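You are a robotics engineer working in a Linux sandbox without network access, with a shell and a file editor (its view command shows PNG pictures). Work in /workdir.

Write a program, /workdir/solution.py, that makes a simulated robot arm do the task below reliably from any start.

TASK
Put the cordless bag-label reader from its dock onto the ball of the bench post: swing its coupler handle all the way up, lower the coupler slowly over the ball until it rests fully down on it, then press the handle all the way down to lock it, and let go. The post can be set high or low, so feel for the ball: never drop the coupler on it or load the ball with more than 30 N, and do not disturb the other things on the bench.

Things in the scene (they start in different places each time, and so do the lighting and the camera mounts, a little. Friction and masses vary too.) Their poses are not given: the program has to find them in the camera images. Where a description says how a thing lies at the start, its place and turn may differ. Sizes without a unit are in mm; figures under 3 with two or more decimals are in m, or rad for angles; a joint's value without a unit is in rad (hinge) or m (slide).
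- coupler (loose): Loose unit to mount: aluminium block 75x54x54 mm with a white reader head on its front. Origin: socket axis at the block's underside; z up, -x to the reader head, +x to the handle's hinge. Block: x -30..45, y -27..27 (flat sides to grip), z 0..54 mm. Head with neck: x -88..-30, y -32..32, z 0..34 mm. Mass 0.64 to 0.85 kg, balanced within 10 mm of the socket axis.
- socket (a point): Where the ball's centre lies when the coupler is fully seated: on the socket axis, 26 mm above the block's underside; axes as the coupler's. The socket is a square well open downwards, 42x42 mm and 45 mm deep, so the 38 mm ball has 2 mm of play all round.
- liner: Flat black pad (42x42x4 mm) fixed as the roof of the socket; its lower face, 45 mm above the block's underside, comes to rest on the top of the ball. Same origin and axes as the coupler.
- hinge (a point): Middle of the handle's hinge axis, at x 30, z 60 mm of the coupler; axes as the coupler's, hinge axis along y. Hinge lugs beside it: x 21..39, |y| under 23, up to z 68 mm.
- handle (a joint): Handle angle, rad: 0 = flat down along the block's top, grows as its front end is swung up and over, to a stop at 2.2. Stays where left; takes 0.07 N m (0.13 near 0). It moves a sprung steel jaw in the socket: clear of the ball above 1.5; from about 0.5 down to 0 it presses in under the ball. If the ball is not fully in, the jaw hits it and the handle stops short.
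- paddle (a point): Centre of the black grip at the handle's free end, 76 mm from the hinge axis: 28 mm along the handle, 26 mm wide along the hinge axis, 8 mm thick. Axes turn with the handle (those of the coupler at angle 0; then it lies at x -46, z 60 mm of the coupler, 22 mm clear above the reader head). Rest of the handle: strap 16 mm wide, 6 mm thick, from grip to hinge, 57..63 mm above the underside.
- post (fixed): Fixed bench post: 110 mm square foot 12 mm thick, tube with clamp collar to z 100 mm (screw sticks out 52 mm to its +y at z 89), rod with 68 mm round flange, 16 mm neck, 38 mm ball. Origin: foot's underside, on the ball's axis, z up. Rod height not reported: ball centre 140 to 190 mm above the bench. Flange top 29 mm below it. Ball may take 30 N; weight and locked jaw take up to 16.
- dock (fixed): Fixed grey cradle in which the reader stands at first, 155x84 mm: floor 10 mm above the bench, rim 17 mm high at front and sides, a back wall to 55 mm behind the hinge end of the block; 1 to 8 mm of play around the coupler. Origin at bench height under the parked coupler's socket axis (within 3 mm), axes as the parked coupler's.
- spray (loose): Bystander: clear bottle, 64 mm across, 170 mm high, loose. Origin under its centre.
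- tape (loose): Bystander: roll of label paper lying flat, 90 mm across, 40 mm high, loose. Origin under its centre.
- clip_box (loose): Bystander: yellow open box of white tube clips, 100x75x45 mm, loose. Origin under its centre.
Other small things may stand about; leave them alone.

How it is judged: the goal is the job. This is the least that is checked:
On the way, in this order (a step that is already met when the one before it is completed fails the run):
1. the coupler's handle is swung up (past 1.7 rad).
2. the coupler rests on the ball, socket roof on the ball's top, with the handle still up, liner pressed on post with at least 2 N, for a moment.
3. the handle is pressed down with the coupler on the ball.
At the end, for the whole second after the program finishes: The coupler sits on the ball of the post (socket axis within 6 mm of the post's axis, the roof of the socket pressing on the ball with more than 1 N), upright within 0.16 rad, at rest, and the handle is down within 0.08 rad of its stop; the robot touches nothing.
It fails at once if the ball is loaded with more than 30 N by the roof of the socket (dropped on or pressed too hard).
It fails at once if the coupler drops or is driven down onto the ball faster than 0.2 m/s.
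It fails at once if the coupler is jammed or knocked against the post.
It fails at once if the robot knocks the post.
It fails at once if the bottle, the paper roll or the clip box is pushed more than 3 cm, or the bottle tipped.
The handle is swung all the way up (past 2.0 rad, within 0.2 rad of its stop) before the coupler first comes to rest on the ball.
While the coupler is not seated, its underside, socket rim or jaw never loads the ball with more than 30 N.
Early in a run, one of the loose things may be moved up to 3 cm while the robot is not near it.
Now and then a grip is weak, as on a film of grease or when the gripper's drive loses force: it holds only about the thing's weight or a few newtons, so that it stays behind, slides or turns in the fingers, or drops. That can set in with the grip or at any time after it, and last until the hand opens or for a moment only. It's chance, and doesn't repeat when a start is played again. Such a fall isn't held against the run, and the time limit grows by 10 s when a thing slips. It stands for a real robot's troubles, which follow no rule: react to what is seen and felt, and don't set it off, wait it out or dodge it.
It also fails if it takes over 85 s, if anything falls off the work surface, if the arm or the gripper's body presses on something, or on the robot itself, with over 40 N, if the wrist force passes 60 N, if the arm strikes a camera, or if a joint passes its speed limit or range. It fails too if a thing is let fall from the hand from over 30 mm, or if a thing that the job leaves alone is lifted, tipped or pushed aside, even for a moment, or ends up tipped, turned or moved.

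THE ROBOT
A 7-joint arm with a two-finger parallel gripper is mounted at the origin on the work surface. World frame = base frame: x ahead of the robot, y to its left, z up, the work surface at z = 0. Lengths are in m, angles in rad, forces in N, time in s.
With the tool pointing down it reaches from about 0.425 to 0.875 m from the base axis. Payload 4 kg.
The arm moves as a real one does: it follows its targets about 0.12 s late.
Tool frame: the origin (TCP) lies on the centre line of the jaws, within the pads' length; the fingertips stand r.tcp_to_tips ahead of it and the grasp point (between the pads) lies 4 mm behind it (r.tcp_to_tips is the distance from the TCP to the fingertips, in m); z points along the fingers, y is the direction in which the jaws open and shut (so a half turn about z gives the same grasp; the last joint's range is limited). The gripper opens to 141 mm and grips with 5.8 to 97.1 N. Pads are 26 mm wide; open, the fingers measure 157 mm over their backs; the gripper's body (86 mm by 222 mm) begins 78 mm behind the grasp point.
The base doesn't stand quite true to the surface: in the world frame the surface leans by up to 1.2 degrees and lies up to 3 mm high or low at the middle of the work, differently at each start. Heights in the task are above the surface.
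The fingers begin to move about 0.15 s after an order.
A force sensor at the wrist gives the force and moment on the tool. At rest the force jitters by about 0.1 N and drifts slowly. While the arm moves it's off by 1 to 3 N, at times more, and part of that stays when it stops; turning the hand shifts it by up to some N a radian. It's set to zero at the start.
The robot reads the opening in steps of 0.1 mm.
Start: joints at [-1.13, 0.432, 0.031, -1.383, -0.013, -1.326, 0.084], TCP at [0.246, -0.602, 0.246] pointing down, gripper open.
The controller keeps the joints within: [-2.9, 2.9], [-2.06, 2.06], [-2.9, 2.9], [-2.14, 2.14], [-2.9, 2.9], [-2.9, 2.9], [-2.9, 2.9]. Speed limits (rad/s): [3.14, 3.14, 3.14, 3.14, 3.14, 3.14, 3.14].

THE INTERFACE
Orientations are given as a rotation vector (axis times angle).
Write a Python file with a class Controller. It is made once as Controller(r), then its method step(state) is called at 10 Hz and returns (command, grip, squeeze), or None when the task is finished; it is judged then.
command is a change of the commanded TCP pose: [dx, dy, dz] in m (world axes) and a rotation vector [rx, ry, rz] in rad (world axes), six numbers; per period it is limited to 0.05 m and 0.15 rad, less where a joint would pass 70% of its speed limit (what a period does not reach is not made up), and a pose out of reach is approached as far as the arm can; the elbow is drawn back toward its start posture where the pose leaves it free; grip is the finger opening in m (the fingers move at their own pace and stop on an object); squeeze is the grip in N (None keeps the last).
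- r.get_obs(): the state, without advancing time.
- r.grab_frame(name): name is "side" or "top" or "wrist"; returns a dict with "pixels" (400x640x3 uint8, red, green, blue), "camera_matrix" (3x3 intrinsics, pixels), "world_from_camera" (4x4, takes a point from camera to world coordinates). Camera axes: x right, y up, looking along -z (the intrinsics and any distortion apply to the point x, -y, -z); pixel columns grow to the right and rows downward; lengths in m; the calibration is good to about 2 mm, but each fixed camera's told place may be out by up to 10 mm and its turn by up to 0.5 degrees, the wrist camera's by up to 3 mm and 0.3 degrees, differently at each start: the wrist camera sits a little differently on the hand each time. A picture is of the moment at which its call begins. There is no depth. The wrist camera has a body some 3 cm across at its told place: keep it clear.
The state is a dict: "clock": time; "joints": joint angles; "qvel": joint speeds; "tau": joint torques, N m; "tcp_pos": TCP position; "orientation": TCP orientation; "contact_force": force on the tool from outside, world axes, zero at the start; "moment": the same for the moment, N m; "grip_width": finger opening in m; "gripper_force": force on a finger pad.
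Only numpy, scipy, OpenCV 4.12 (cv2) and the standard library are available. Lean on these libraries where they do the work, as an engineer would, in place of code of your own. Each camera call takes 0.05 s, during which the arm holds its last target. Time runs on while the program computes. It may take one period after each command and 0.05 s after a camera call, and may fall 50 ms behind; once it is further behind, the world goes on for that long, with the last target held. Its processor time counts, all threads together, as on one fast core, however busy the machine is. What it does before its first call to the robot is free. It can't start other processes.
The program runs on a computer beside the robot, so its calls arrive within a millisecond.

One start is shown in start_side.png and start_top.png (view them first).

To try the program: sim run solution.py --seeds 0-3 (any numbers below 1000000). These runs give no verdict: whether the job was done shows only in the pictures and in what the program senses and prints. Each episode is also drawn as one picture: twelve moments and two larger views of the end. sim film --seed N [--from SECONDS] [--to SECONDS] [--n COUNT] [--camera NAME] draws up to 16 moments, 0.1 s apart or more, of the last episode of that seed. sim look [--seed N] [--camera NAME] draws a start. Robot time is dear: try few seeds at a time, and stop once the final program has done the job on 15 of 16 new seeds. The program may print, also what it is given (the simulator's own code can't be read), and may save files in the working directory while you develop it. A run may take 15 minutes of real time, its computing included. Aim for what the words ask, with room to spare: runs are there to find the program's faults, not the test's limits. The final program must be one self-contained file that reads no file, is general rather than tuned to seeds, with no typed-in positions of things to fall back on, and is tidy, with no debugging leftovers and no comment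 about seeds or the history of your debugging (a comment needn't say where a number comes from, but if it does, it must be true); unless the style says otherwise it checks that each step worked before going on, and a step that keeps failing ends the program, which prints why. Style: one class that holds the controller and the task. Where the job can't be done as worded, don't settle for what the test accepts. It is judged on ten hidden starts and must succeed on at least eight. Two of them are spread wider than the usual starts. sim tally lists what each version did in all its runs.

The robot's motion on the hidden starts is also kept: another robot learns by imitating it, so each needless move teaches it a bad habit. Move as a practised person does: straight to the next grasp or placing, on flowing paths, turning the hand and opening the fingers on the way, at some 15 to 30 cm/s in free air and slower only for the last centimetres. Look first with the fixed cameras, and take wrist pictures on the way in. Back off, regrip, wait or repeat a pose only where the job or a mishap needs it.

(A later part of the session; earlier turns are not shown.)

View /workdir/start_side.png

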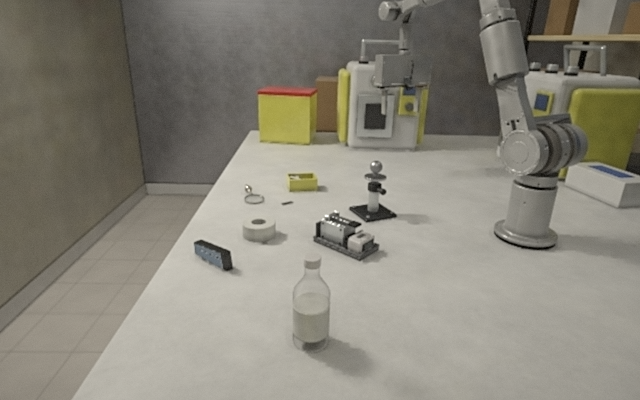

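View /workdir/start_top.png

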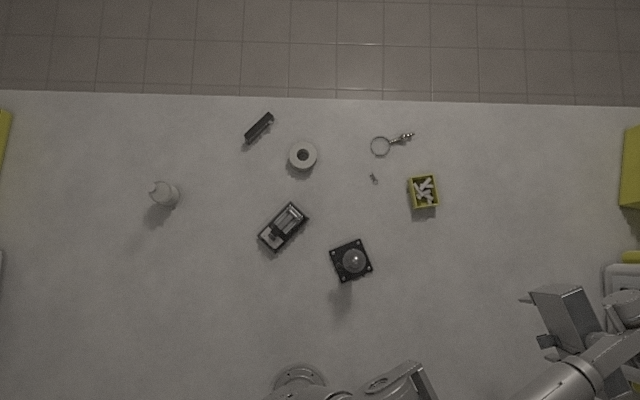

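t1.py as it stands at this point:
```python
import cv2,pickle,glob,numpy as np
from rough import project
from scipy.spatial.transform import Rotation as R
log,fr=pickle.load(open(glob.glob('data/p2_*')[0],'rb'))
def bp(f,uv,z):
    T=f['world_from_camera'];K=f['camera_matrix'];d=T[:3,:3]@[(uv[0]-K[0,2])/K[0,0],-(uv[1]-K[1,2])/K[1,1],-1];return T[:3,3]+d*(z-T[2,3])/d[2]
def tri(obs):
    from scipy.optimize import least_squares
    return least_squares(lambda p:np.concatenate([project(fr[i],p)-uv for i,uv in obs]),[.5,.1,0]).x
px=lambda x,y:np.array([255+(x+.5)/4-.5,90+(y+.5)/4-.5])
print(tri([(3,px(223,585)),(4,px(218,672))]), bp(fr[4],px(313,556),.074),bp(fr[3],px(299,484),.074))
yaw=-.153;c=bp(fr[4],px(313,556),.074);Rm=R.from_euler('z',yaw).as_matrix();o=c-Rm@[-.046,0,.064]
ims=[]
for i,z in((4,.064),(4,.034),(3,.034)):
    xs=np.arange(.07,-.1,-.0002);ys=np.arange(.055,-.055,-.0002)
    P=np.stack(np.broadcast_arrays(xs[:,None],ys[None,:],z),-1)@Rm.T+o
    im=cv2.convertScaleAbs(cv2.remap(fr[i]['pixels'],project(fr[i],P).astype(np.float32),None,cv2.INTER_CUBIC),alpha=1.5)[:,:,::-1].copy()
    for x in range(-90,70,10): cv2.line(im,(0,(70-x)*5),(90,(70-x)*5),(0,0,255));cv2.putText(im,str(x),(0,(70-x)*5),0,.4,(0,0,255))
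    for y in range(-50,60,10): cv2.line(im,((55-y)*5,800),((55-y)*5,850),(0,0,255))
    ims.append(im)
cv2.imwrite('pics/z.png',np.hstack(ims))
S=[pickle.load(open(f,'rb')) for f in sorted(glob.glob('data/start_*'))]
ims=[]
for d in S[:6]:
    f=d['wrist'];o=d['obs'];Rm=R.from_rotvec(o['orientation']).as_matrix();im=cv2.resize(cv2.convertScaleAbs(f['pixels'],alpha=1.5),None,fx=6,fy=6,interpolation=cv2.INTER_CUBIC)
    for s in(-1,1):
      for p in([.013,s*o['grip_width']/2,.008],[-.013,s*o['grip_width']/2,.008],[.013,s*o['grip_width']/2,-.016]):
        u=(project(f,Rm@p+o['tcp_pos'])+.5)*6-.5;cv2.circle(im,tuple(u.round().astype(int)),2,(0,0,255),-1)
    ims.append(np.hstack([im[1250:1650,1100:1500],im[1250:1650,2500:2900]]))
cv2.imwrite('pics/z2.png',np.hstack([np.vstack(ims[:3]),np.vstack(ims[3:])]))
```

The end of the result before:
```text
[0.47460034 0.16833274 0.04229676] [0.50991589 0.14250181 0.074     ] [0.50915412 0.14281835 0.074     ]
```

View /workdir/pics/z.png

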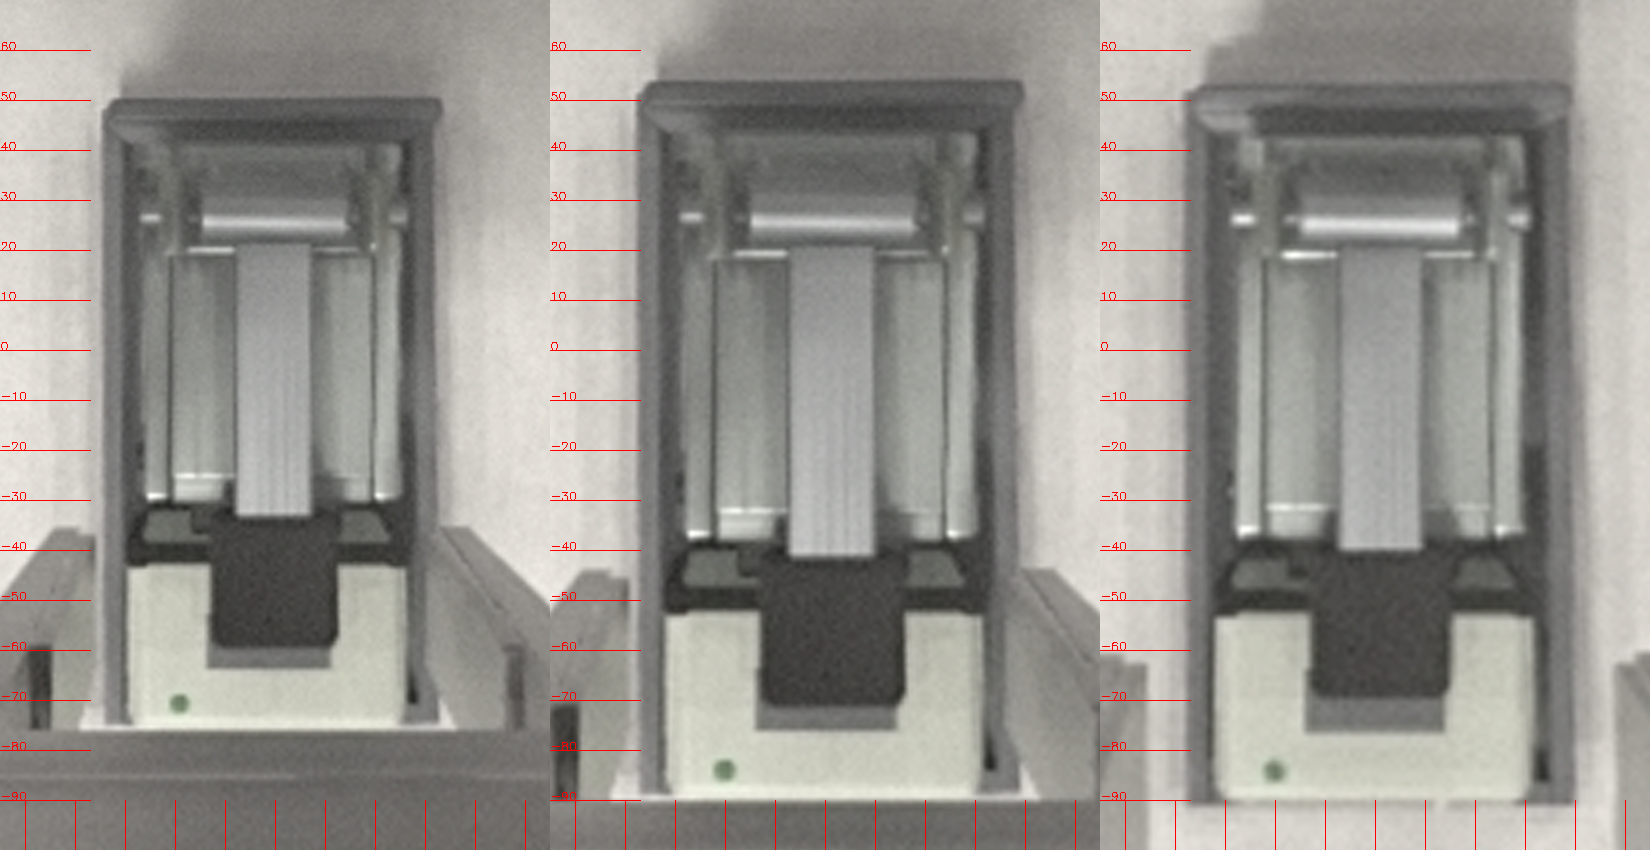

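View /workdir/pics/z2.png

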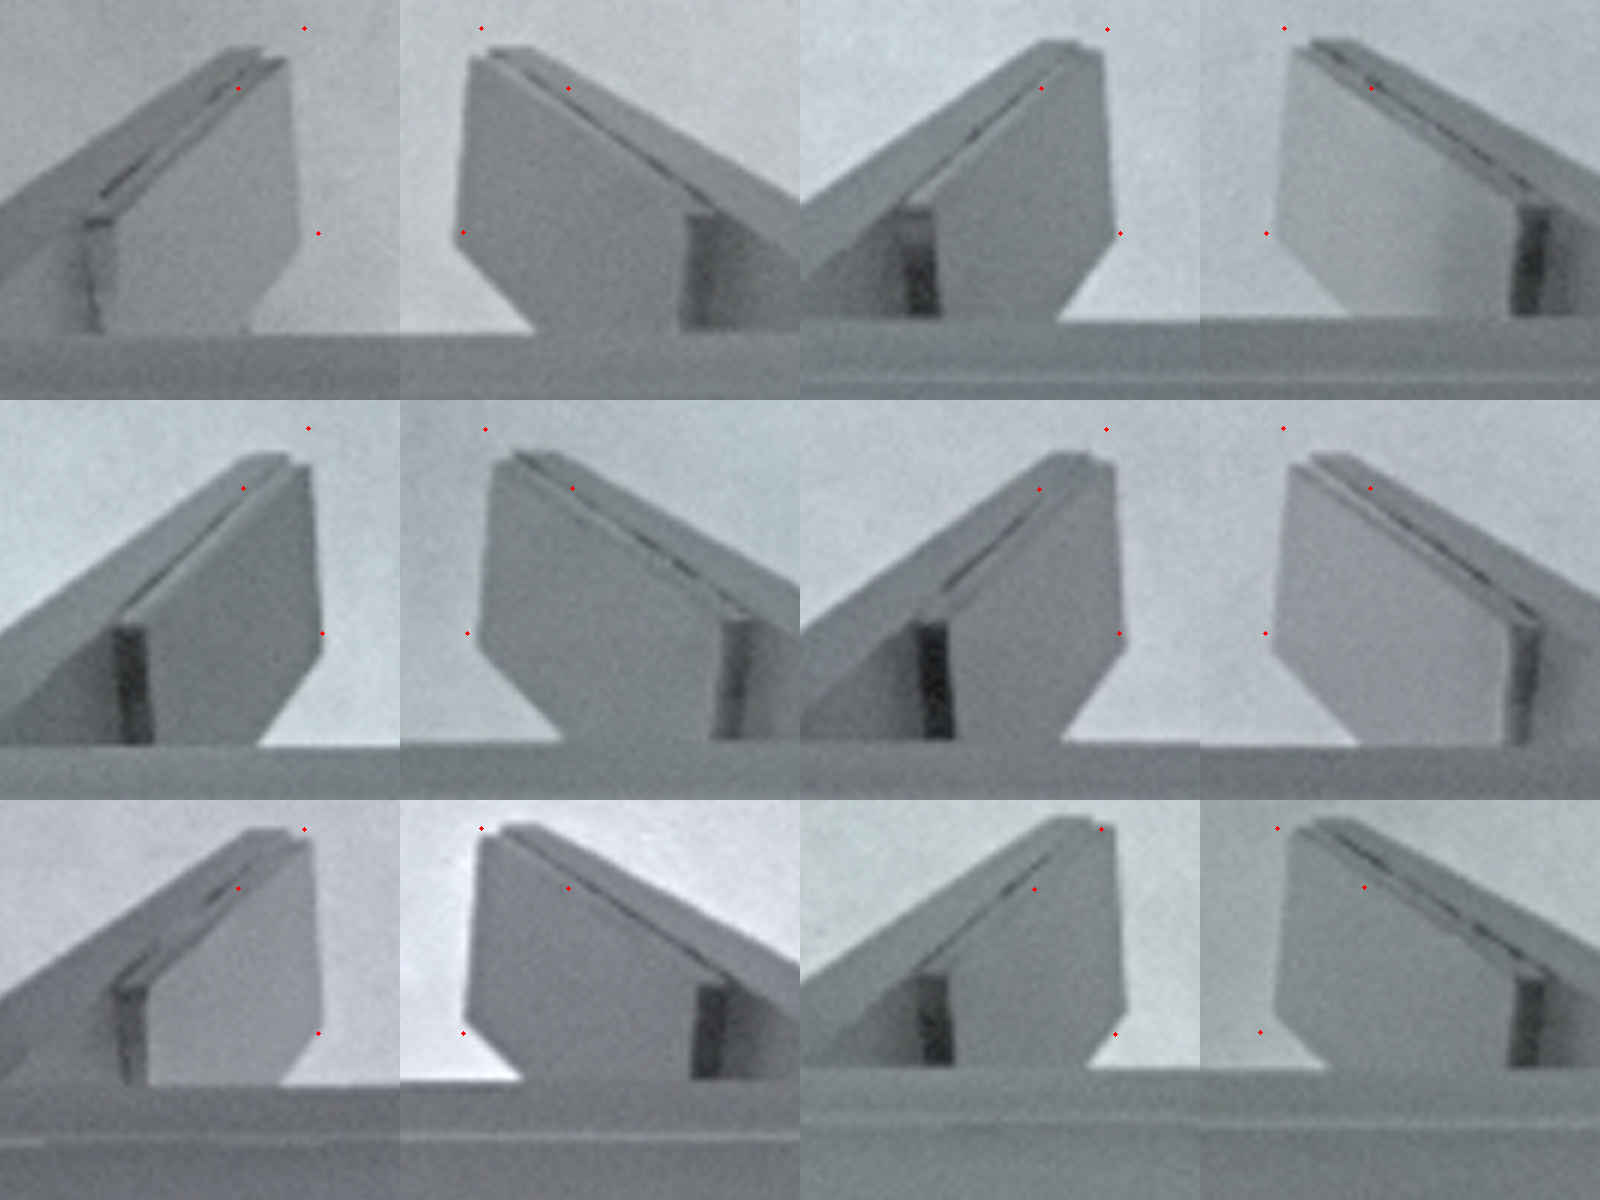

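```bash
cd /workdir; cat > head.py <<'E'
"""Take the label reader from its dock, seat it on the ball of the post and lock it.

A coupler pose is the vector (x, y, z, yaw, pitch, roll, handle angle) in the world frame.
Lengths are in m, angles in rad and forces in N.
"""
import itertools

import cv2
import numpy as np
from scipy.optimize import least_squares
from scipy.spatial.transform import Rotation

cv2.setNumThreads(1)

X, Y, Z = np.eye(3)
DT = 0.1
ARM_LAG = 0.12

# Coupler, in its own frame.
HINGE = np.array([0.030, 0.0, 0.060])
SOCKET = np.array([0.0, 0.0, 0.026])
HANDLE_STOP = 2.2
BLOCK_WIDTH = 0.054
PADDLE_WIDTH = 0.026
DOCK_FLOOR = 0.010

# Post.
BALL_RADIUS = 0.019
BALL_HEIGHTS = (0.140, 0.190)
FLANGE_RADIUS = 0.034
FLANGE_DROP = 0.029

# Boxes as (low corner, high corner, contrast); contrast is 1 for darker than the
# surroundings, -1 for brighter and 0 for either. The handle's are measured from the hinge.
BLOCK = ((-0.030, -0.027, 0.0), (0.045, 0.027, 0.054), 0)
HEAD = ((-0.088, -0.032, 0.0), (-0.051, 0.032, 0.034), -1)
STRAP = ((-0.062, -0.008, -0.003), (-0.008, 0.008, 0.003), 0)
PADDLE = ((-0.090, -0.013, -0.004), (-0.062, 0.013, 0.004), 1)
FOOT = ((-0.055, -0.055, 0.0), (0.055, 0.055, 0.012), 1)
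HAND_ROW = 258  # wrist picture row below which the gripper's body fills the view

# Tool-down orientation whose x axis (the camera's side) is the world's x.
DOWN = np.diag([1.0, -1.0, -1.0])


def turn(yaw, pitch=0.0, roll=0.0):
    """Rotation matrix of the given yaw, pitch and roll."""
    return cv2.Rodrigues(yaw * Z)[0] @ cv2.Rodrigues(np.array([roll, pitch, 0.0]))[0]


def wrap(angle):
    return (angle + np.pi) % (2 * np.pi) - np.pi


def project(frame, points):
    """Pixels of world points."""
    pose, k = frame["world_from_camera"], frame["camera_matrix"]
    c = (points - pose[:3, 3]) @ pose[:3, :3]
    return k[:2, 2] + c[..., :2] / c[..., 2:] * [-k[0, 0], k[1, 1]]


def back_project(frame, pixel, height):
    """World point at a given height that is seen at a pixel."""
    pose, k = frame["world_from_camera"], frame["camera_matrix"]
    ray = pose[:3, :3] @ (np.linalg.solve(k, [*pixel, 1.0]) * [1, -1, -1])
    return pose[:3, 3] + ray * (height - pose[2, 3]) / ray[2]


def sample(image, pixels):
    return cv2.remap(image, pixels.astype(np.float32), None, cv2.INTER_LINEAR,
                     borderMode=cv2.BORDER_REPLICATE)


def box_outline(box, eye, spacing=0.003):
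    """Points on a box's silhouette seen from eye, and their outward normals (box frame)."""
    corners = np.array(box[:2])
    facing = np.array([eye < corners[0], eye > corners[1]])
    points, normals = [], []
    for along, i, j in itertools.product(range(3), (0, 1), (0, 1)):
        a, b = (along + 1) % 3, (along + 2) % 3
        if facing[i, a] == facing[j, b]:
            continue
        steps = np.arange(corners[0, along] + 0.003, corners[1, along] - 0.002, spacing)
        edge = np.empty((len(steps), 3))
        edge[:, along], edge[:, a], edge[:, b] = steps, corners[i, a], corners[j, b]
        normal = np.zeros(3)
        normal[a], normal[b] = eye[b] - corners[j, b], corners[i, a] - eye[a]
        normal *= np.sign(normal[a] * (i - 0.5) + normal[b] * (j - 0.5)) / np.linalg.norm(normal)
        points.append(edge)
        normals.append(np.broadcast_to(normal, edge.shape))
    return np.vstack(points), np.vstack(normals)


def hidden_by(box, placement, eye, points, margin=0.001):
    """Which world points a placed box hides from eye."""
    rot, origin = placement
    start, rays = (eye - origin) @ rot, (points - eye) @ rot + 1e-12
    t0 = (np.array(box[0]) - margin - start) / rays
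    t1 = (np.array(box[1]) + margin - start) / rays
    enter, leave = np.minimum(t0, t1).max(1), np.maximum(t0, t1).min(1)
    return (enter < leave) & (enter < 0.98)


def coupler_parts(pose):
    """Placements (rotation, origin) of the coupler's body and of its handle."""
    rot = turn(*pose[3:6])
    return (rot, pose[:3]), (rot @ turn(0.0, pose[6]), pose[:3] + rot @ HINGE)


E
cat > vision.py <<'E'
    # ---------------------------------------------------------------- seeing
    #
    # A model is a function (parameters, frame) -> (points, normals, contrasts, place): the edge
    # points that the frame shows, and a function that moves them to other parameters.

    def photograph(self):
        """Wrist picture with the corrected camera pose and the fingers' place."""
        state = self.r.get_obs()
        frame = dict(self.r.grab_frame("wrist"))
        tool = Rotation.from_rotvec(state["orientation"]).as_matrix()
        frame["world_from_camera"] = np.array(frame["world_from_camera"])
        frame["world_from_camera"][:3, 3] += tool @ self.camera_shift
        frame["tool"], frame["opening"] = (tool, np.array(state["tcp_pos"])), state["grip_width"]
        grey = cv2.cvtColor(frame["pixels"], cv2.COLOR_RGB2GRAY).astype(np.float32)
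        frame["grey"] = cv2.GaussianBlur(grey / np.median(grey[:HAND_ROW:4, ::4]), None, 0.7)
        return frame

    @staticmethod
    def in_view(frame, points):
        """Which points lie in a wrist picture and are not behind the hand."""
        u, v = project(frame, points).T
        seen = (u > 4) & (u < frame["grey"].shape[1] - 5) & (v > 4) & (v < HAND_ROW)
        eye, half = frame["world_from_camera"][:3, 3], frame["opening"] / 2
        for side in (-1, 1):
            for depth, width, tip in ((0.013, 0.010, 0.008), (0.018, 0.060, -0.075)):
                low, high = sorted((side * half, side * (half + width)))
                finger = ((-depth, low, -0.1), (depth, high, tip))
                seen &= ~hidden_by(finger, frame["tool"], eye, points, 0.002)
        return seen

    def box_model(self, boxes, placements):
        """Model of boxes given as (box, part); placements(parameters) places the parts."""
        def model(params, frame):
            eye, placed = frame["world_from_camera"][:3, 3], placements(params)
            local, normals, contrasts = [], [], []
            for box, part in boxes:
                rot, origin = placed[part]
                points, outward = box_outline(box, (eye - origin) @ rot, 0.002 if part else 0.004)
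                world = points @ rot.T + origin
                seen = self.in_view(frame, world)
                for other, other_part in boxes:
                    if other is not box and (other, box) != (STRAP, PADDLE):
                        seen &= ~hidden_by(other, placed[other_part], eye, world)
                local.append((points[seen], part))
                normals.append(outward[seen] @ rot.T)
                contrasts.append(np.full(seen.sum(), box[2]))

            def place(q):
                parts = placements(q)
                return np.vstack([p @ parts[i][0].T + parts[i][1] for p, i in local])
            return place(params), np.vstack(normals), np.concatenate(contrasts), place
        return model

    def coupler_model(self, pose_of=lambda params: params):
        boxes = ((BLOCK, 0), (HEAD, 0), (STRAP, 1), (PADDLE, 1))
        return self.box_model(boxes, lambda params: coupler_parts(pose_of(params)))

    def ball_model(self, centre, frame):
        """The outline of the ball and the rim of the flange under it."""
        eye = frame["world_from_camera"][:3, 3]
        distance = np.linalg.norm(eye - centre)
        sight = (eye - centre) / distance
        angles = np.linspace(0, 2 * np.pi, 48, endpoint=False)
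        ring = np.c_[np.cos(angles), np.sin(angles), 0 * angles]
        lean = BALL_RADIUS / distance
        across = ring @ Rotation.align_vectors(sight, Z)[0].as_matrix().T
        outward = across * np.sqrt(1 - lean ** 2) + lean * sight
        rim = FLANGE_RADIUS * ring - FLANGE_DROP * Z
        rim[ring @ sight > 0, 2] -= FLANGE_EDGE
        rays = centre + rim - eye
        miss = np.linalg.norm(np.cross(rays, centre - eye), axis=1) / np.linalg.norm(rays, axis=1)
        offsets = np.vstack([BALL_RADIUS * outward, rim])
        seen = np.r_[np.ones(len(ring), bool), miss > BALL_RADIUS + 0.001]
        seen &= self.in_view(frame, centre + offsets)
        if "held" in frame:
            body, handle = coupler_parts(frame["held"])
            for box, part in ((BLOCK, body), (HEAD, body), (STRAP, handle), (PADDLE, handle)):
                seen &= ~hidden_by(box, part, eye, centre + offsets, 0.004)
        normals = np.vstack([outward, ring])[seen]
        return centre + offsets[seen], normals, np.zeros(seen.sum()), lambda q: q + offsets[seen]

    @staticmethod
    def finger_model(shift, frame):
        """Edges of the open fingers as a camera displaced by shift (tool frame) sees them."""
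        rot, origin = frame["tool"]
        half, points, normals = frame["opening"] / 2, [], []
        for side, (start, end, normal) in itertools.product((-1, 1), FINGER_EDGES):
            points.append((np.linspace(start, end, 10) + half * Y) * [1, side, 1])
            normals.append(np.tile(np.multiply(normal, [1, side, 1]), (10, 1)))
        points = np.vstack(points)

        def place(q):
            return (points - q) @ rot.T + origin
        return place(shift), np.vstack(normals) @ rot.T, np.zeros(len(points)), place

    @staticmethod
    def image_edges(frame, points, normals):
        """Pixels of edge points and the unit directions across the edge."""
        eye = frame["world_from_camera"][:3, 3]
        pixels = project(frame, points)
        along = project(frame, points + 1e-3 * np.cross(normals, points - eye)) - pixels
        across = along[:, ::-1] * [-1, 1]
        outward = project(frame, points + 1e-3 * normals) - pixels
        across *= np.where((across * outward).sum(1, keepdims=True) < 0, -1, 1)
        return pixels, across / (np.linalg.norm(across, axis=1, keepdims=True) + 1e-12)

    def search(self, frame, model, guesses, reach):
        """Best of the guessed parameters, each slid up to reach pixels over the picture."""
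        gx, gy = (cv2.Sobel(frame["grey"], cv2.CV_32F, i, 1 - i, scale=1 / 8) for i in (1, 0))
        size = np.hypot(gx, gy) + 0.03
        windows = [np.lib.stride_tricks.sliding_window_view(np.pad(g / size, reach), (2 * reach + 1,) * 2)
                   for g in (gx, gy)]
        best, best_score = np.array(guesses[0]), 0.0
        for guess in guesses:
            points, normals, contrasts, _ = model(guess, frame)
            if len(points) < 20:
                continue
            pixels, across = self.image_edges(frame, points, normals)
            u, v = np.rint(pixels).astype(int).T
            across = (across * np.where(contrasts < 0, -1, 1)[:, None]).astype(np.float32)
            slope = sum(w[v, u] * a[:, None, None] for w, a in zip(windows, across.T))
            slope[contrasts == 0] = np.abs(slope[contrasts == 0])
            _, score, _, at = cv2.minMaxLoc(slope.sum(0) / (len(points) + 20))
            if score > best_score:
                middle = points.mean(0)
                moved = back_project(frame, project(frame, middle) + at - reach, middle[2])
                best, best_score = np.array(guess), score
                best[:3] += moved - middle
        return best

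    def fit(self, frames, model, params, prior, spread, reaches=(4, 2)):
        """Fit a model to the pictures' edges; returns the parameters and the share of edge found."""
        params, spread = np.array(params, float), np.array(spread, float)
        for reach in reaches:
            steps, matches, total = np.arange(-reach - 1, reach + 1.1, 0.5), [], 0
            for frame in frames:
                points, normals, contrasts, place = model(params, frame)
                if not len(points):
                    continue
                pixels, across = self.image_edges(frame, points, normals)
                profile = sample(frame["grey"], pixels[:, None] + steps[:, None] * across[:, None])
                slope = profile[:, 2:] - profile[:, :-2]
                slope = np.where(contrasts[:, None] == 0, np.abs(slope), slope * contrasts[:, None])
                left, peak, right = slope[:, :-2], slope[:, 1:-1], slope[:, 2:]
                rank = peak * ((peak >= left) & (peak > right)) / (1 + (steps[2:-2] / reach) ** 2)
                best = np.arange(len(points)), rank.argmax(1)
                bend = np.maximum(2 * peak[best] - left[best] - right[best], 1e-6)
                offset = steps[2:-2][best[1]] + np.clip((right - left)[best] / bend / 4, -0.5, 0.5)
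                weight = np.clip((rank[best] - 0.012) / 0.04, 0, 1)
                matches.append((frame, place, pixels + offset[:, None] * across, across, weight))
                total += len(points)
            if total < 20:
                return params, 0.0
            weights = np.concatenate([match[4] for match in matches])

            def misses(q):
                return np.concatenate([((project(frame, place(q)) - found) * across).sum(1)
                                       for frame, place, found, across, _ in matches])

            def cost(q):
                miss = misses(q)
                return np.r_[weights * miss / (1 + (miss / 0.7) ** 2) ** 0.4, (q - prior) / spread]
            params = least_squares(cost, params, x_scale=spread, max_nfev=6, xtol=1e-4).x
        return params, np.mean((np.abs(misses(params)) < 0.9) & (weights > 0.2))

    @staticmethod
    def find_from_above(frame, patches, height):
        """Place (x, y, yaw) and match of a pattern of (x0, x1, half width, shade) patches."""
        cell, size = 0.003, 69
        xs, ys = np.arange(0.2, 0.98, cell), np.arange(-0.65, 0.65, cell)
        grid = np.stack(np.broadcast_arrays(xs[None], ys[:, None], height), -1)
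        plan = sample(frame["pixels"].max(2), project(frame, grid))
        plan = np.minimum(plan / np.maximum(cv2.medianBlur(plan, 91), 1), 1).astype(np.float32)
        axis = (np.arange(size) - size // 2) * cell
        best = (-1.0,)
        for yaw in np.radians(np.arange(-180, 180, 6)):
            x = axis[None] * np.cos(yaw) + axis[:, None] * np.sin(yaw)
            y = axis[:, None] * np.cos(yaw) - axis[None] * np.sin(yaw)
            pattern, area = np.zeros((size, size), np.float32), None
            for x0, x1, half, shade in patches:
                inside = (x > x0) & (x < x1) & (np.abs(y) < half)
                pattern[inside] = shade
                area = inside if area is None else area
            pattern[area] -= pattern[area].mean()
            response = cv2.filter2D(plan, -1, pattern / np.square(pattern).sum())
            _, score, _, (i, j) = cv2.minMaxLoc(response)
            best = max(best, (score, xs[i], ys[j], yaw))
        return np.array(best[1:]), best[0]

E
cat > off.py <<'E'
import pickle,glob,time,sys
exec(open('head.py').read())
FLANGE_EDGE=.002
FINGER_EDGES=(((-.009,0,.008),(.009,0,.008),(0,-1,0)),((-.012,0,.005),(-.012,0,-.008),(-1,0,0)),((.013,.008,.004),(.013,.008,-.02),(1,0,0)))
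exec('class C:\n'+open('vision.py').read())
np.set_printoptions(precision=4,suppress=True,linewidth=200)
class Fake:
    def __init__(s,f,o):s.f,s.o=f,o
    def get_obs(s):return s.o
    def grab_frame(s,n):return s.f
c=C();c.camera_shift=np.zeros(3)
def ph(f,o=None):
    c.r=Fake(f,o or f['obs']);return c.photograph()
def draw(fr,model,p,S=4,half=90):
    pts=model(p,fr)[0];uv=project(fr,pts);m=uv.mean(0).astype(int) if len(uv) else np.array([320,200])
    x0,y0=np.clip(m-half,0,[640-2*half,400-2*half])
    im=cv2.resize(cv2.convertScaleAbs(fr['pixels'][y0:y0+2*half,x0:x0+2*half,::-1],alpha=1.4),None,fx=S,fy=S,interpolation=cv2.INTER_CUBIC)
    for u in (uv-[x0,y0]+.5)*S-.5: cv2.circle(im,tuple(u.round().astype(int)),1,(0,0,255),-1)
    return im
def sheet(ims,n,name='pics/z.png'):
    ims=ims+[0*ims[0]]*(-len(ims)%n);cv2.imwrite(name,np.vstack([np.hstack(ims[i:i+n]) for i in range(0,len(ims),n)]))
E
cat > t2.py <<'E'
exec(open('off.py').read())
S=[pickle.load(open(f,'rb')) for f in sorted(glob.glob('data/start_*'))]
DOCKP=((-.112,.071,.056,1),(-.098,.057,.042,.3),(-.088,-.055,.031,.95),(-.07,-.03,.013,.3),(-.03,.04,.026,.7))
POSTP=((-.07,.07,.07,1),(-.055,.055,.055,.3))
ims=[]
for d in S:
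    t=time.process_time();a,sa=c.find_from_above(d['top'],DOCKP,.03);b,sb=c.find_from_above(d['top'],POSTP,.012);t=time.process_time()-t
    fr=ph(d['wrist'],d['obs']);sh,q=c.fit([fr],c.finger_model,np.zeros(3),np.zeros(3),[.003]*3,(8,4,2))
    print(a,round(sa,2),b,round(sb,2),round(t,2),sh*1000,q)
    im=d['top']['pixels'][:,:,::-1].copy()
    for p,(x0,x1,h,_) in((a,DOCKP[1]),(b,POSTP[1])):
        P=np.array([[x0,-h,0],[x1,-h,0],[x1,h,0],[x0,h,0]])@turn(p[2]).T+[p[0],p[1],.02]
        cv2.polylines(im,[project(d['top'],P).round().astype(int)],False,(0,0,255))
    ims.append(im[110:320,140:480])
sheet(ims,4)
log,F=pickle.load(open(glob.glob('data/p2_*')[0],'rb'));F=[ph(f) for f in F];ims=[]
m=c.coupler_model();p0=np.array([.565,.145,.01,-.1,0,0,0])
for i in (1,2,3,4):
    t=time.process_time();p=c.search(F[i],m,[p0+[0,0,0,y,0,0,0] for y in np.arange(-.15,.16,.05)],24);t1=time.process_time()
    p,q=c.fit([F[i]],m,p,p,[.01,.01,.006,.1,.012,.012,.003]);print(p,q,t1-t,time.process_time()-t1);ims.append(draw(F[i],m,p))
t1=time.process_time();print(c.fit(F[1:5],m,p,p,[.01,.01,.006,.1,.012,.012,.003]),time.process_time()-t1)
for i in (6,7,8,9):
    t=time.process_time();p=c.search(F[i],c.ball_model,[np.array([.6,-.15,h]) for h in np.arange(.13,.2,.007)],24);t1=time.process_time()
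    p,q=c.fit([F[i]],c.ball_model,p,p,[.01,.01,.01]);print(p,q,t1-t,time.process_time()-t1);ims.append(draw(F[i],c.ball_model,p))
print(c.fit(F[6:11],c.ball_model,p,p,[.01,.01,.01]))
sheet(ims,3,'pics/z2.png')
E
OMP_NUM_THREADS=1 python3 t2.py
```

View /workdir/pics/z.png

View /workdir/pics/z2.png

```text
[ 0.545   0.142  -0.2094] 0.6 [ 0.596  -0.152   2.5133] 0.55 1.0 [1.9428 1.6682 1.2328] 1.0
[ 0.563  -0.236   0.2094] 0.47 [0.578  0.118  2.4086] 0.52 1.01 [ 2.324  -0.5436  1.4241] 0.95
[ 0.596  -0.08   -0.1047] 0.64 [0.536  0.289  2.8274] 0.63 1.01 [-0.0813 -0.3701 -1.4073] 0.9333333333333333
[ 0.476   0.055  -0.4189] 0.56 [ 0.62   -0.269   1.6755] 0.61 0.96 [ 0.746  -0.0325  1.9841] 0.9333333333333333
[ 0.503  -0.068  -0.2094] 0.61 [0.614 0.193 2.618] 0.59 0.96 [ 2.9473 -0.7552  0.1195] 0.95
[ 0.626  0.085 -0.733] 0.57 [ 0.497 -0.263  2.618] 0.66 0.98 [-1.5188 -1.5528 -0.3106] 0.9166666666666666
[ 0.497  -0.251  -0.5236] 0.49 [0.5    0.211  2.0944] 0.64 0.98 [1.854  0.5543 1.4056] 0.75
[ 0.554  -0.188   0.1047] 0.46 [0.542  0.178  1.7802] 0.53 0.99 [ 1.007  -1.0351  2.9591] 0.9666666666666667
[ 0.563   0.145  -0.2094] 0.61 [ 0.464 -0.107  2.618] 0.62 1.01 [ 1.0166 -0.0295  1.602 ] 0.9333333333333333
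[0.569  0.196  0.4189] 0.5 [ 0.653  -0.218   3.0369] 0.6 1.01 [ 0.7001 -1.7694  1.5413] 0.9666666666666667
[ 0.473  -0.269   0.5236] 0.46 [0.62   0.103  2.3038] 0.52 1.01 [ 2.2086  1.7229 -0.768 ] 0.8833333333333333
[ 0.5    -0.209  -0.8378] 0.59 [0.593  0.166  2.1991] 0.6 1.01 [ 3.1411 -1.4112 -0.1608] 0.95
[ 0.563   0.295  -0.5236] 0.43 [ 0.452  -0.137   2.4086] 0.5 1.02 [0.04   0.2205 2.602 ] 0.9333333333333333
[ 0.545  -0.227  -0.2094] 0.34 [ 0.542  -0.245   2.8274] 0.49 0.99 [ 0.7942 -2.0404  2.1365] 0.95
[ 0.5509  0.1362  0.0055 -0.1569  0.0088 -0.0012 -0.0002] 0.6875 0.042835554999999914 0.03064200300000053
[ 0.5509  0.1358  0.0052 -0.1594  0.0092 -0.0039 -0.0002] 0.68 0.04177612200000169 0.027391267999998803
[ 0.5474  0.1361  0.0057 -0.1661  0.0005 -0.0031 -0.0001] 0.52 0.0480786989999995 0.029507411999999178
[ 0.5523  0.1361  0.0086 -0.1481 -0.0019 -0.0076  0.0006] 0.5970873786407767 0.04079920999999942 0.025770930000000192
(array([ 0.5509,  0.1355,  0.0053, -0.157 ,  0.0099, -0.0112,  0.0008]), np.float64(0.58683314415437)) 0.0832673340000003
[ 0.6065 -0.158   0.1823] 0.6708860759493671 0.026854934999999358 0.010872470000000689
[ 0.6058 -0.1616  0.1796] 0.788235294117647 0.025289641999998835 0.008662000000001058
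[ 0.605  -0.1634  0.1766] 0.8275862068965517 0.024406284999999528 0.008438808999999381
[ 0.6046 -0.1624  0.1773] 0.75 0.028814114000001112 0.008094631999998825
(array([ 0.6054, -0.1627,  0.1779]), np.float64(0.7167630057803468))
```

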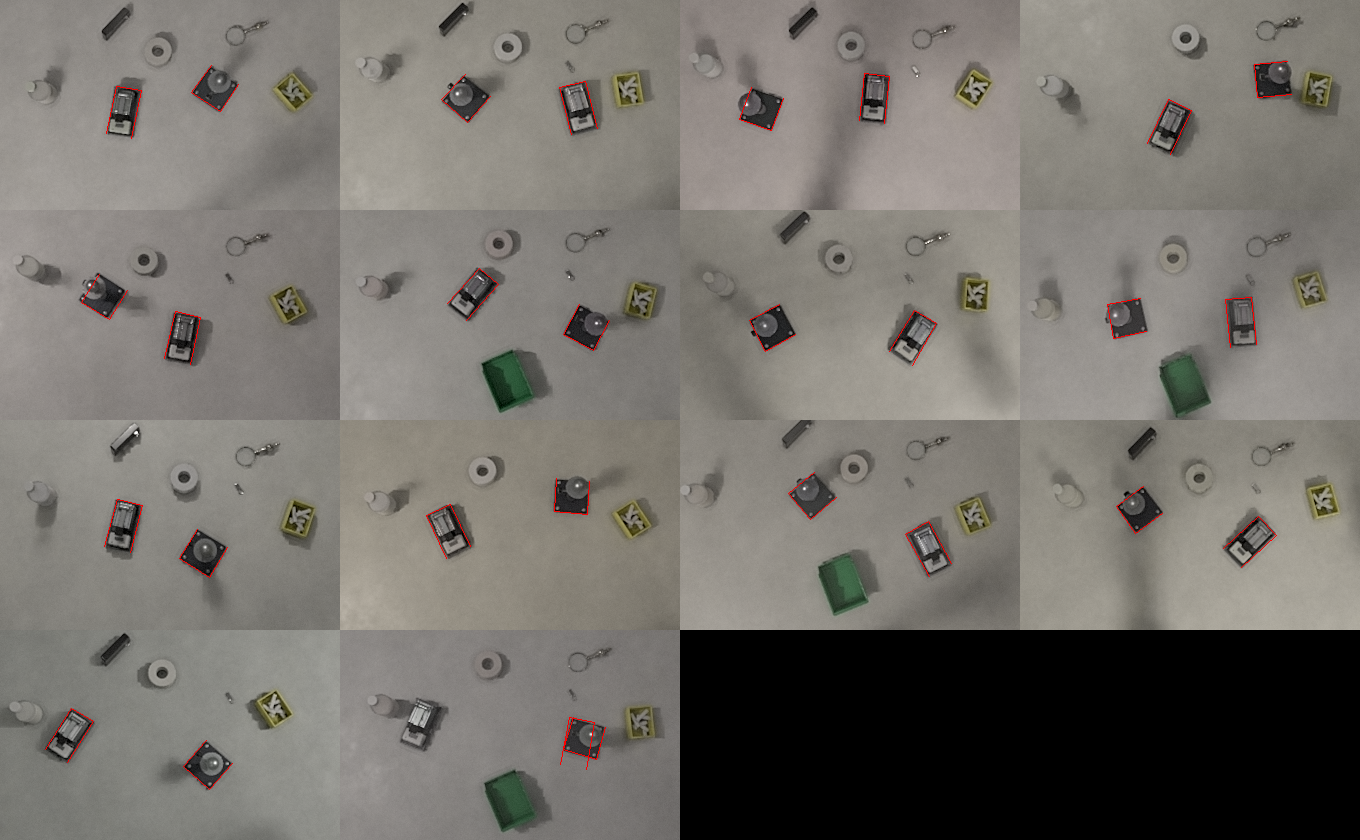

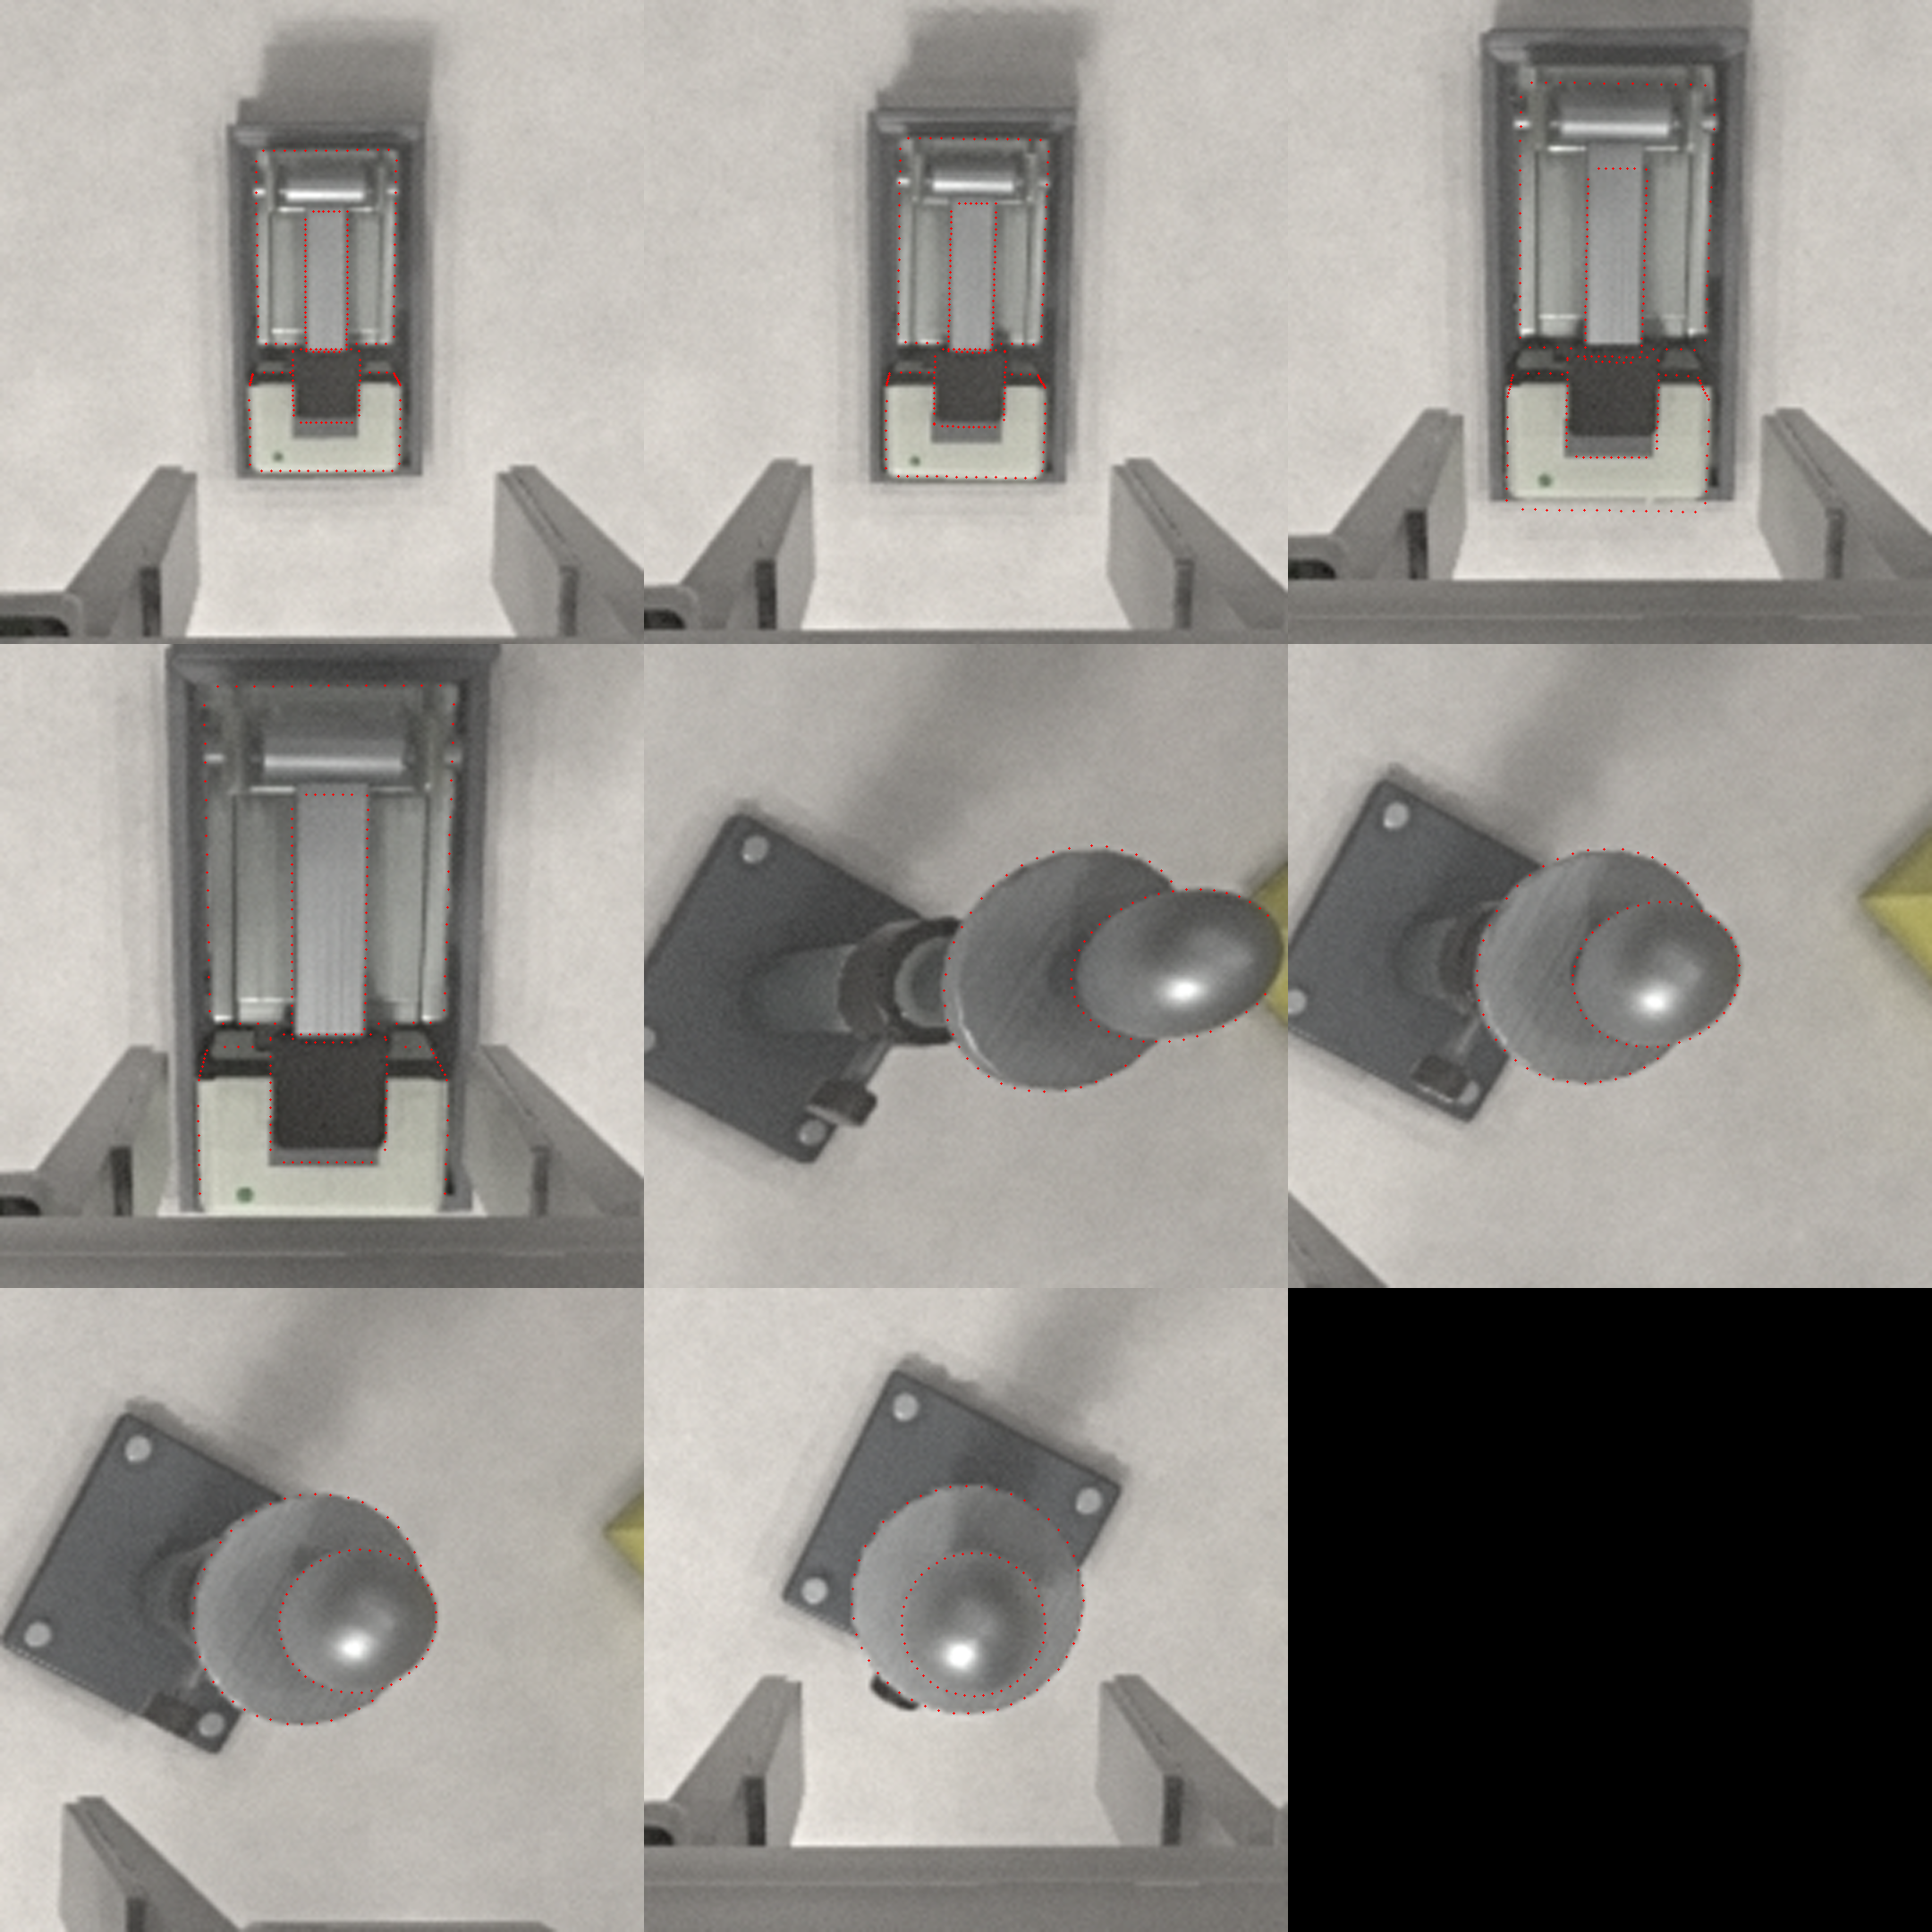

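```bash
cd /workdir; python3 - <<'E'
h=open('head.py').read()
h=h.replace('''HEAD = ((-0.088, -0.032, 0.0), (-0.051, 0.032, 0.034), -1)
''','''HEAD = ((-0.088, -0.032, 0.033), (-0.051, 0.032, 0.034), -1)
DISPLAY = ((-0.075, -0.014, 0.034), (-0.060, 0.014, 0.0345), 1)
''').replace('''FOOT = ((-0.055, -0.055, 0.0), (0.055, 0.055, 0.012), 1)
''','''COUPLER_BOXES = ((BLOCK, 0), (HEAD, 0), (DISPLAY, 0), (STRAP, 1), (PADDLE, 1))  # 1: on the handle

# Looks from above, as patches (x from, x to, half width, shade) painted in order.
PARKED_LOOK = ((-0.112, 0.072, 0.056, 1.0), (-0.098, 0.057, 0.042, 0.35), (-0.088, -0.055, 0.031, 0.95),
               (-0.070, -0.030, 0.013, 0.35), (-0.030, 0.040, 0.026, 0.7))
FOOT_LOOK = ((-0.072, 0.072, 0.072, 1.0), (-0.055, 0.055, 0.055, 0.35), (-0.025, 0.025, 0.025, 0.55))

# Outline of the finger on the tool's +y side, from its pad: (start, end, outward direction).
FINGER_EDGES = (((-0.010, 0.0, 0.0075), (0.008, 0.0, 0.0075), (0, -1, 0)),
                ((-0.013, 0.0, 0.005), (-0.013, 0.0, -0.008), (-1, 0, 0)),
                ((0.012, 0.008, 0.004), (0.012, 0.008, -0.020), (1, 0, 0)))
''').replace("FLANGE_DROP = 0.029\n","FLANGE_DROP = 0.029\nFLANGE_EDGE = 0.002  # how far under the flange's top its near rim is seen\n")
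open('head.py','w').write(h)
v=open('vision.py').read()
v=v.replace('''        boxes = ((BLOCK, 0), (HEAD, 0), (STRAP, 1), (PADDLE, 1))
        return self.box_model(boxes,''','''        return self.box_model(COUPLER_BOXES,''')
v=v.replace("if other is not box and (other, box) != (STRAP, PADDLE):","if other not in (box, HEAD, DISPLAY):")
v=v.replace('''            body, handle = coupler_parts(frame["held"])
            for box, part in ((BLOCK, body), (HEAD, body), (STRAP, handle), (PADDLE, handle)):
                seen &= ~hidden_by(box, part, eye''','''            parts = coupler_parts(frame["held"])
            for box, part in COUPLER_BOXES:
                seen &= ~hidden_by(box, parts[part], eye''')
i=v.index("    @staticmethod\n    def find_from_above")
v=v[:i]+'''    @staticmethod
    def find_from_above(frame, look, height, span, avoid=None):
        """Place (x, y, yaw) of a look in the top picture and how well it matches, 0 to 1."""
        cell, size, middle = 0.004, 300, np.array([0.58, 0.0])
        axis = (np.arange(size) - size / 2) * cell
        ground = np.stack(np.meshgrid(axis, axis), -1) + middle
        colour = sample(frame["pixels"], project(frame, np.dstack([ground, np.full((size, size), height)])))
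        plan = cv2.add(colour.max(2), 2 * np.minimum(np.ptp(colour, axis=2), 127))  # coloured counts as pale
        plan = np.minimum(plan / np.maximum(cv2.medianBlur(plan, 71), 1), 1).astype(np.float32)
        allowed = (ground[..., 0] > 0.3) & (np.linalg.norm(ground, axis=2) < 0.88)
        if avoid is not None:
            allowed &= np.linalg.norm(ground - avoid, axis=2) > 0.1
        x0, x1, half, _ = look[0]
        x, y = np.meshgrid(np.arange(x0, x1, cell / 4), np.arange(-half, half, cell / 4))
        pattern = np.ones(x.shape, np.float32)
        for start, end, width, shade in look[1:]:
            pattern[(x > start) & (x < end) & (np.abs(y) < width)] = shade
        pattern = cv2.resize(pattern, None, fx=0.25, fy=0.25, interpolation=cv2.INTER_AREA)
        best = (-1.0,)
        for yaw in np.arange(0, span, np.pi / 22):
            rot = turn(yaw)[:2, :2]
            warp = np.c_[rot, size / 2 - rot @ [size / 2, size / 2]]
            flags = cv2.INTER_LINEAR | cv2.WARP_INVERSE_MAP
            turned = cv2.warpAffine(plan, warp, (size, size), flags=flags, borderMode=cv2.BORDER_REFLECT)
            match = cv2.matchTemplate(turned, pattern, cv2.TM_CCOEFF_NORMED)
            warp[:, 2] += rot @ (np.array([-x0, half]) / cell - 0.5)
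            mask = cv2.warpAffine(allowed.astype(np.uint8), warp, match.shape[::-1], flags=flags)
            _, score, _, at = cv2.minMaxLoc(match, mask)
            best = max(best, (score, *((warp @ [*at, 1] - size / 2) * cell + middle), wrap(yaw)))
        return np.array(best[1:]), best[0]

'''
open('vision.py','w').write(v)
E
sed -i '/^FLANGE_EDGE\|^FINGER_EDGES/d' off.py
sed -i "s/a,sa=c.find.*t=time.process_time()-t/b,sb=c.find_from_above(d['top'],FOOT_LOOK,.012,np.pi\/2);a,sa=c.find_from_above(d['top'],PARKED_LOOK,.03,2*np.pi,b[:2]);t=time.process_time()-t/" t2.py
OMP_NUM_THREADS=1 python3 t2.py
```

```text
[ 0.5462  0.1443 -0.1428] 0.77 [ 0.5953 -0.1501  0.9996] 0.85 0.19 [0.9349 1.6781 0.6948] 0.9666666666666667
[ 0.5627 -0.2323  0.2856] 0.69 [0.58   0.1191 0.8568] 0.8 0.22 [ 1.3482 -0.5313  1.0236] 0.9333333333333333
[ 0.5946 -0.0809 -0.1428] 0.79 [0.5379 0.2896 1.2852] 0.82 0.17 [-1.0842 -0.3782 -1.8414] 0.9666666666666667
[ 0.4752  0.0545 -0.4284] 0.74 [ 0.6204 -0.267   0.1428] 0.82 0.23 [-0.318  -0.0288  1.5365] 0.9833333333333333
[ 0.5036 -0.0678 -0.1428] 0.76 [0.6149 0.1986 0.9996] 0.76 0.26 [ 1.9294 -0.7571 -0.3674] 0.95
[ 0.628   0.0828 -0.714 ] 0.75 [ 0.4984 -0.2638  0.9996] 0.84 0.24 [-2.5463 -1.5436 -0.8837] 0.9166666666666666
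[ 0.496  -0.2527 -0.5712] 0.67 [0.502  0.2138 0.5712] 0.84 0.24 [0.8089 0.5545 0.8608] 0.75
[ 0.5525 -0.1878  0.1428] 0.78 [0.5422 0.1786 0.2856] 0.81 0.25 [-0.0191 -1.0319  2.3862] 0.9833333333333333
[ 0.5626  0.146  -0.1428] 0.72 [ 0.4648 -0.109   0.9996] 0.85 0.25 [-0.0063 -0.0382  1.0948] 0.9666666666666667
[0.5681 0.1946 0.4284] 0.66 [ 0.6556 -0.219   1.428 ] 0.81 0.24 [-0.3924 -1.7644  0.997 ] 0.9666666666666667
[ 0.4729 -0.271   0.4284] 0.75 [0.6213 0.102  0.714 ] 0.86 0.26 [ 1.1972  1.7375 -1.1908] 0.95
[ 0.4998 -0.2098 -0.8568] 0.74 [0.5919 0.1665 0.714 ] 0.8 0.27 [ 2.1347 -1.4081 -0.7126] 0.95
[ 0.5623  0.2943 -0.5712] 0.58 [ 0.4537 -0.1366  0.8568] 0.73 0.26 [-0.9924  0.2422  2.169 ] 0.9666666666666667
[0.7734 0.0506 2.142 ] 0.44 [ 0.5395 -0.2445  1.2852] 0.83 0.33 [-0.3274 -2.0285  1.6264] 0.95
[ 0.5513  0.136   0.0039 -0.1566  0.0042 -0.0015 -0.0002] 0.8165137614678899 0.04975776800000009 0.03315466300000036
[ 0.5512  0.1358  0.004  -0.1578  0.0079 -0.0026 -0.0003] 0.7867298578199052 0.043821251999999866 0.026473366000000276
[ 0.5523  0.1352  0.0057 -0.1682  0.0092  0.0008 -0.0005] 0.6826923076923077 0.047617170999999736 0.026835065000000213
[ 0.553   0.1361  0.0063 -0.1478  0.0022 -0.003  -0.0006] 0.5925925925925926 0.04482384000000028 0.028190620000000166
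(array([ 0.5513,  0.1355,  0.0032, -0.1588,  0.0153, -0.007 , -0.0022]), np.float64(0.6855421686746987)) 0.08518382499999966
[ 0.6065 -0.158   0.1823] 0.6708860759493671 0.024142255000000112 0.008021507999999677
[ 0.6058 -0.1616  0.1796] 0.788235294117647 0.023649806999999967 0.006973621999999402
[ 0.605  -0.1634  0.1766] 0.8275862068965517 0.026859047000000302 0.007670829999999462
[ 0.6046 -0.1624  0.1773] 0.75 0.026178404000000377 0.0070212149999999696
(array([ 0.6054, -0.1627,  0.1779]), np.float64(0.7167630057803468))
```

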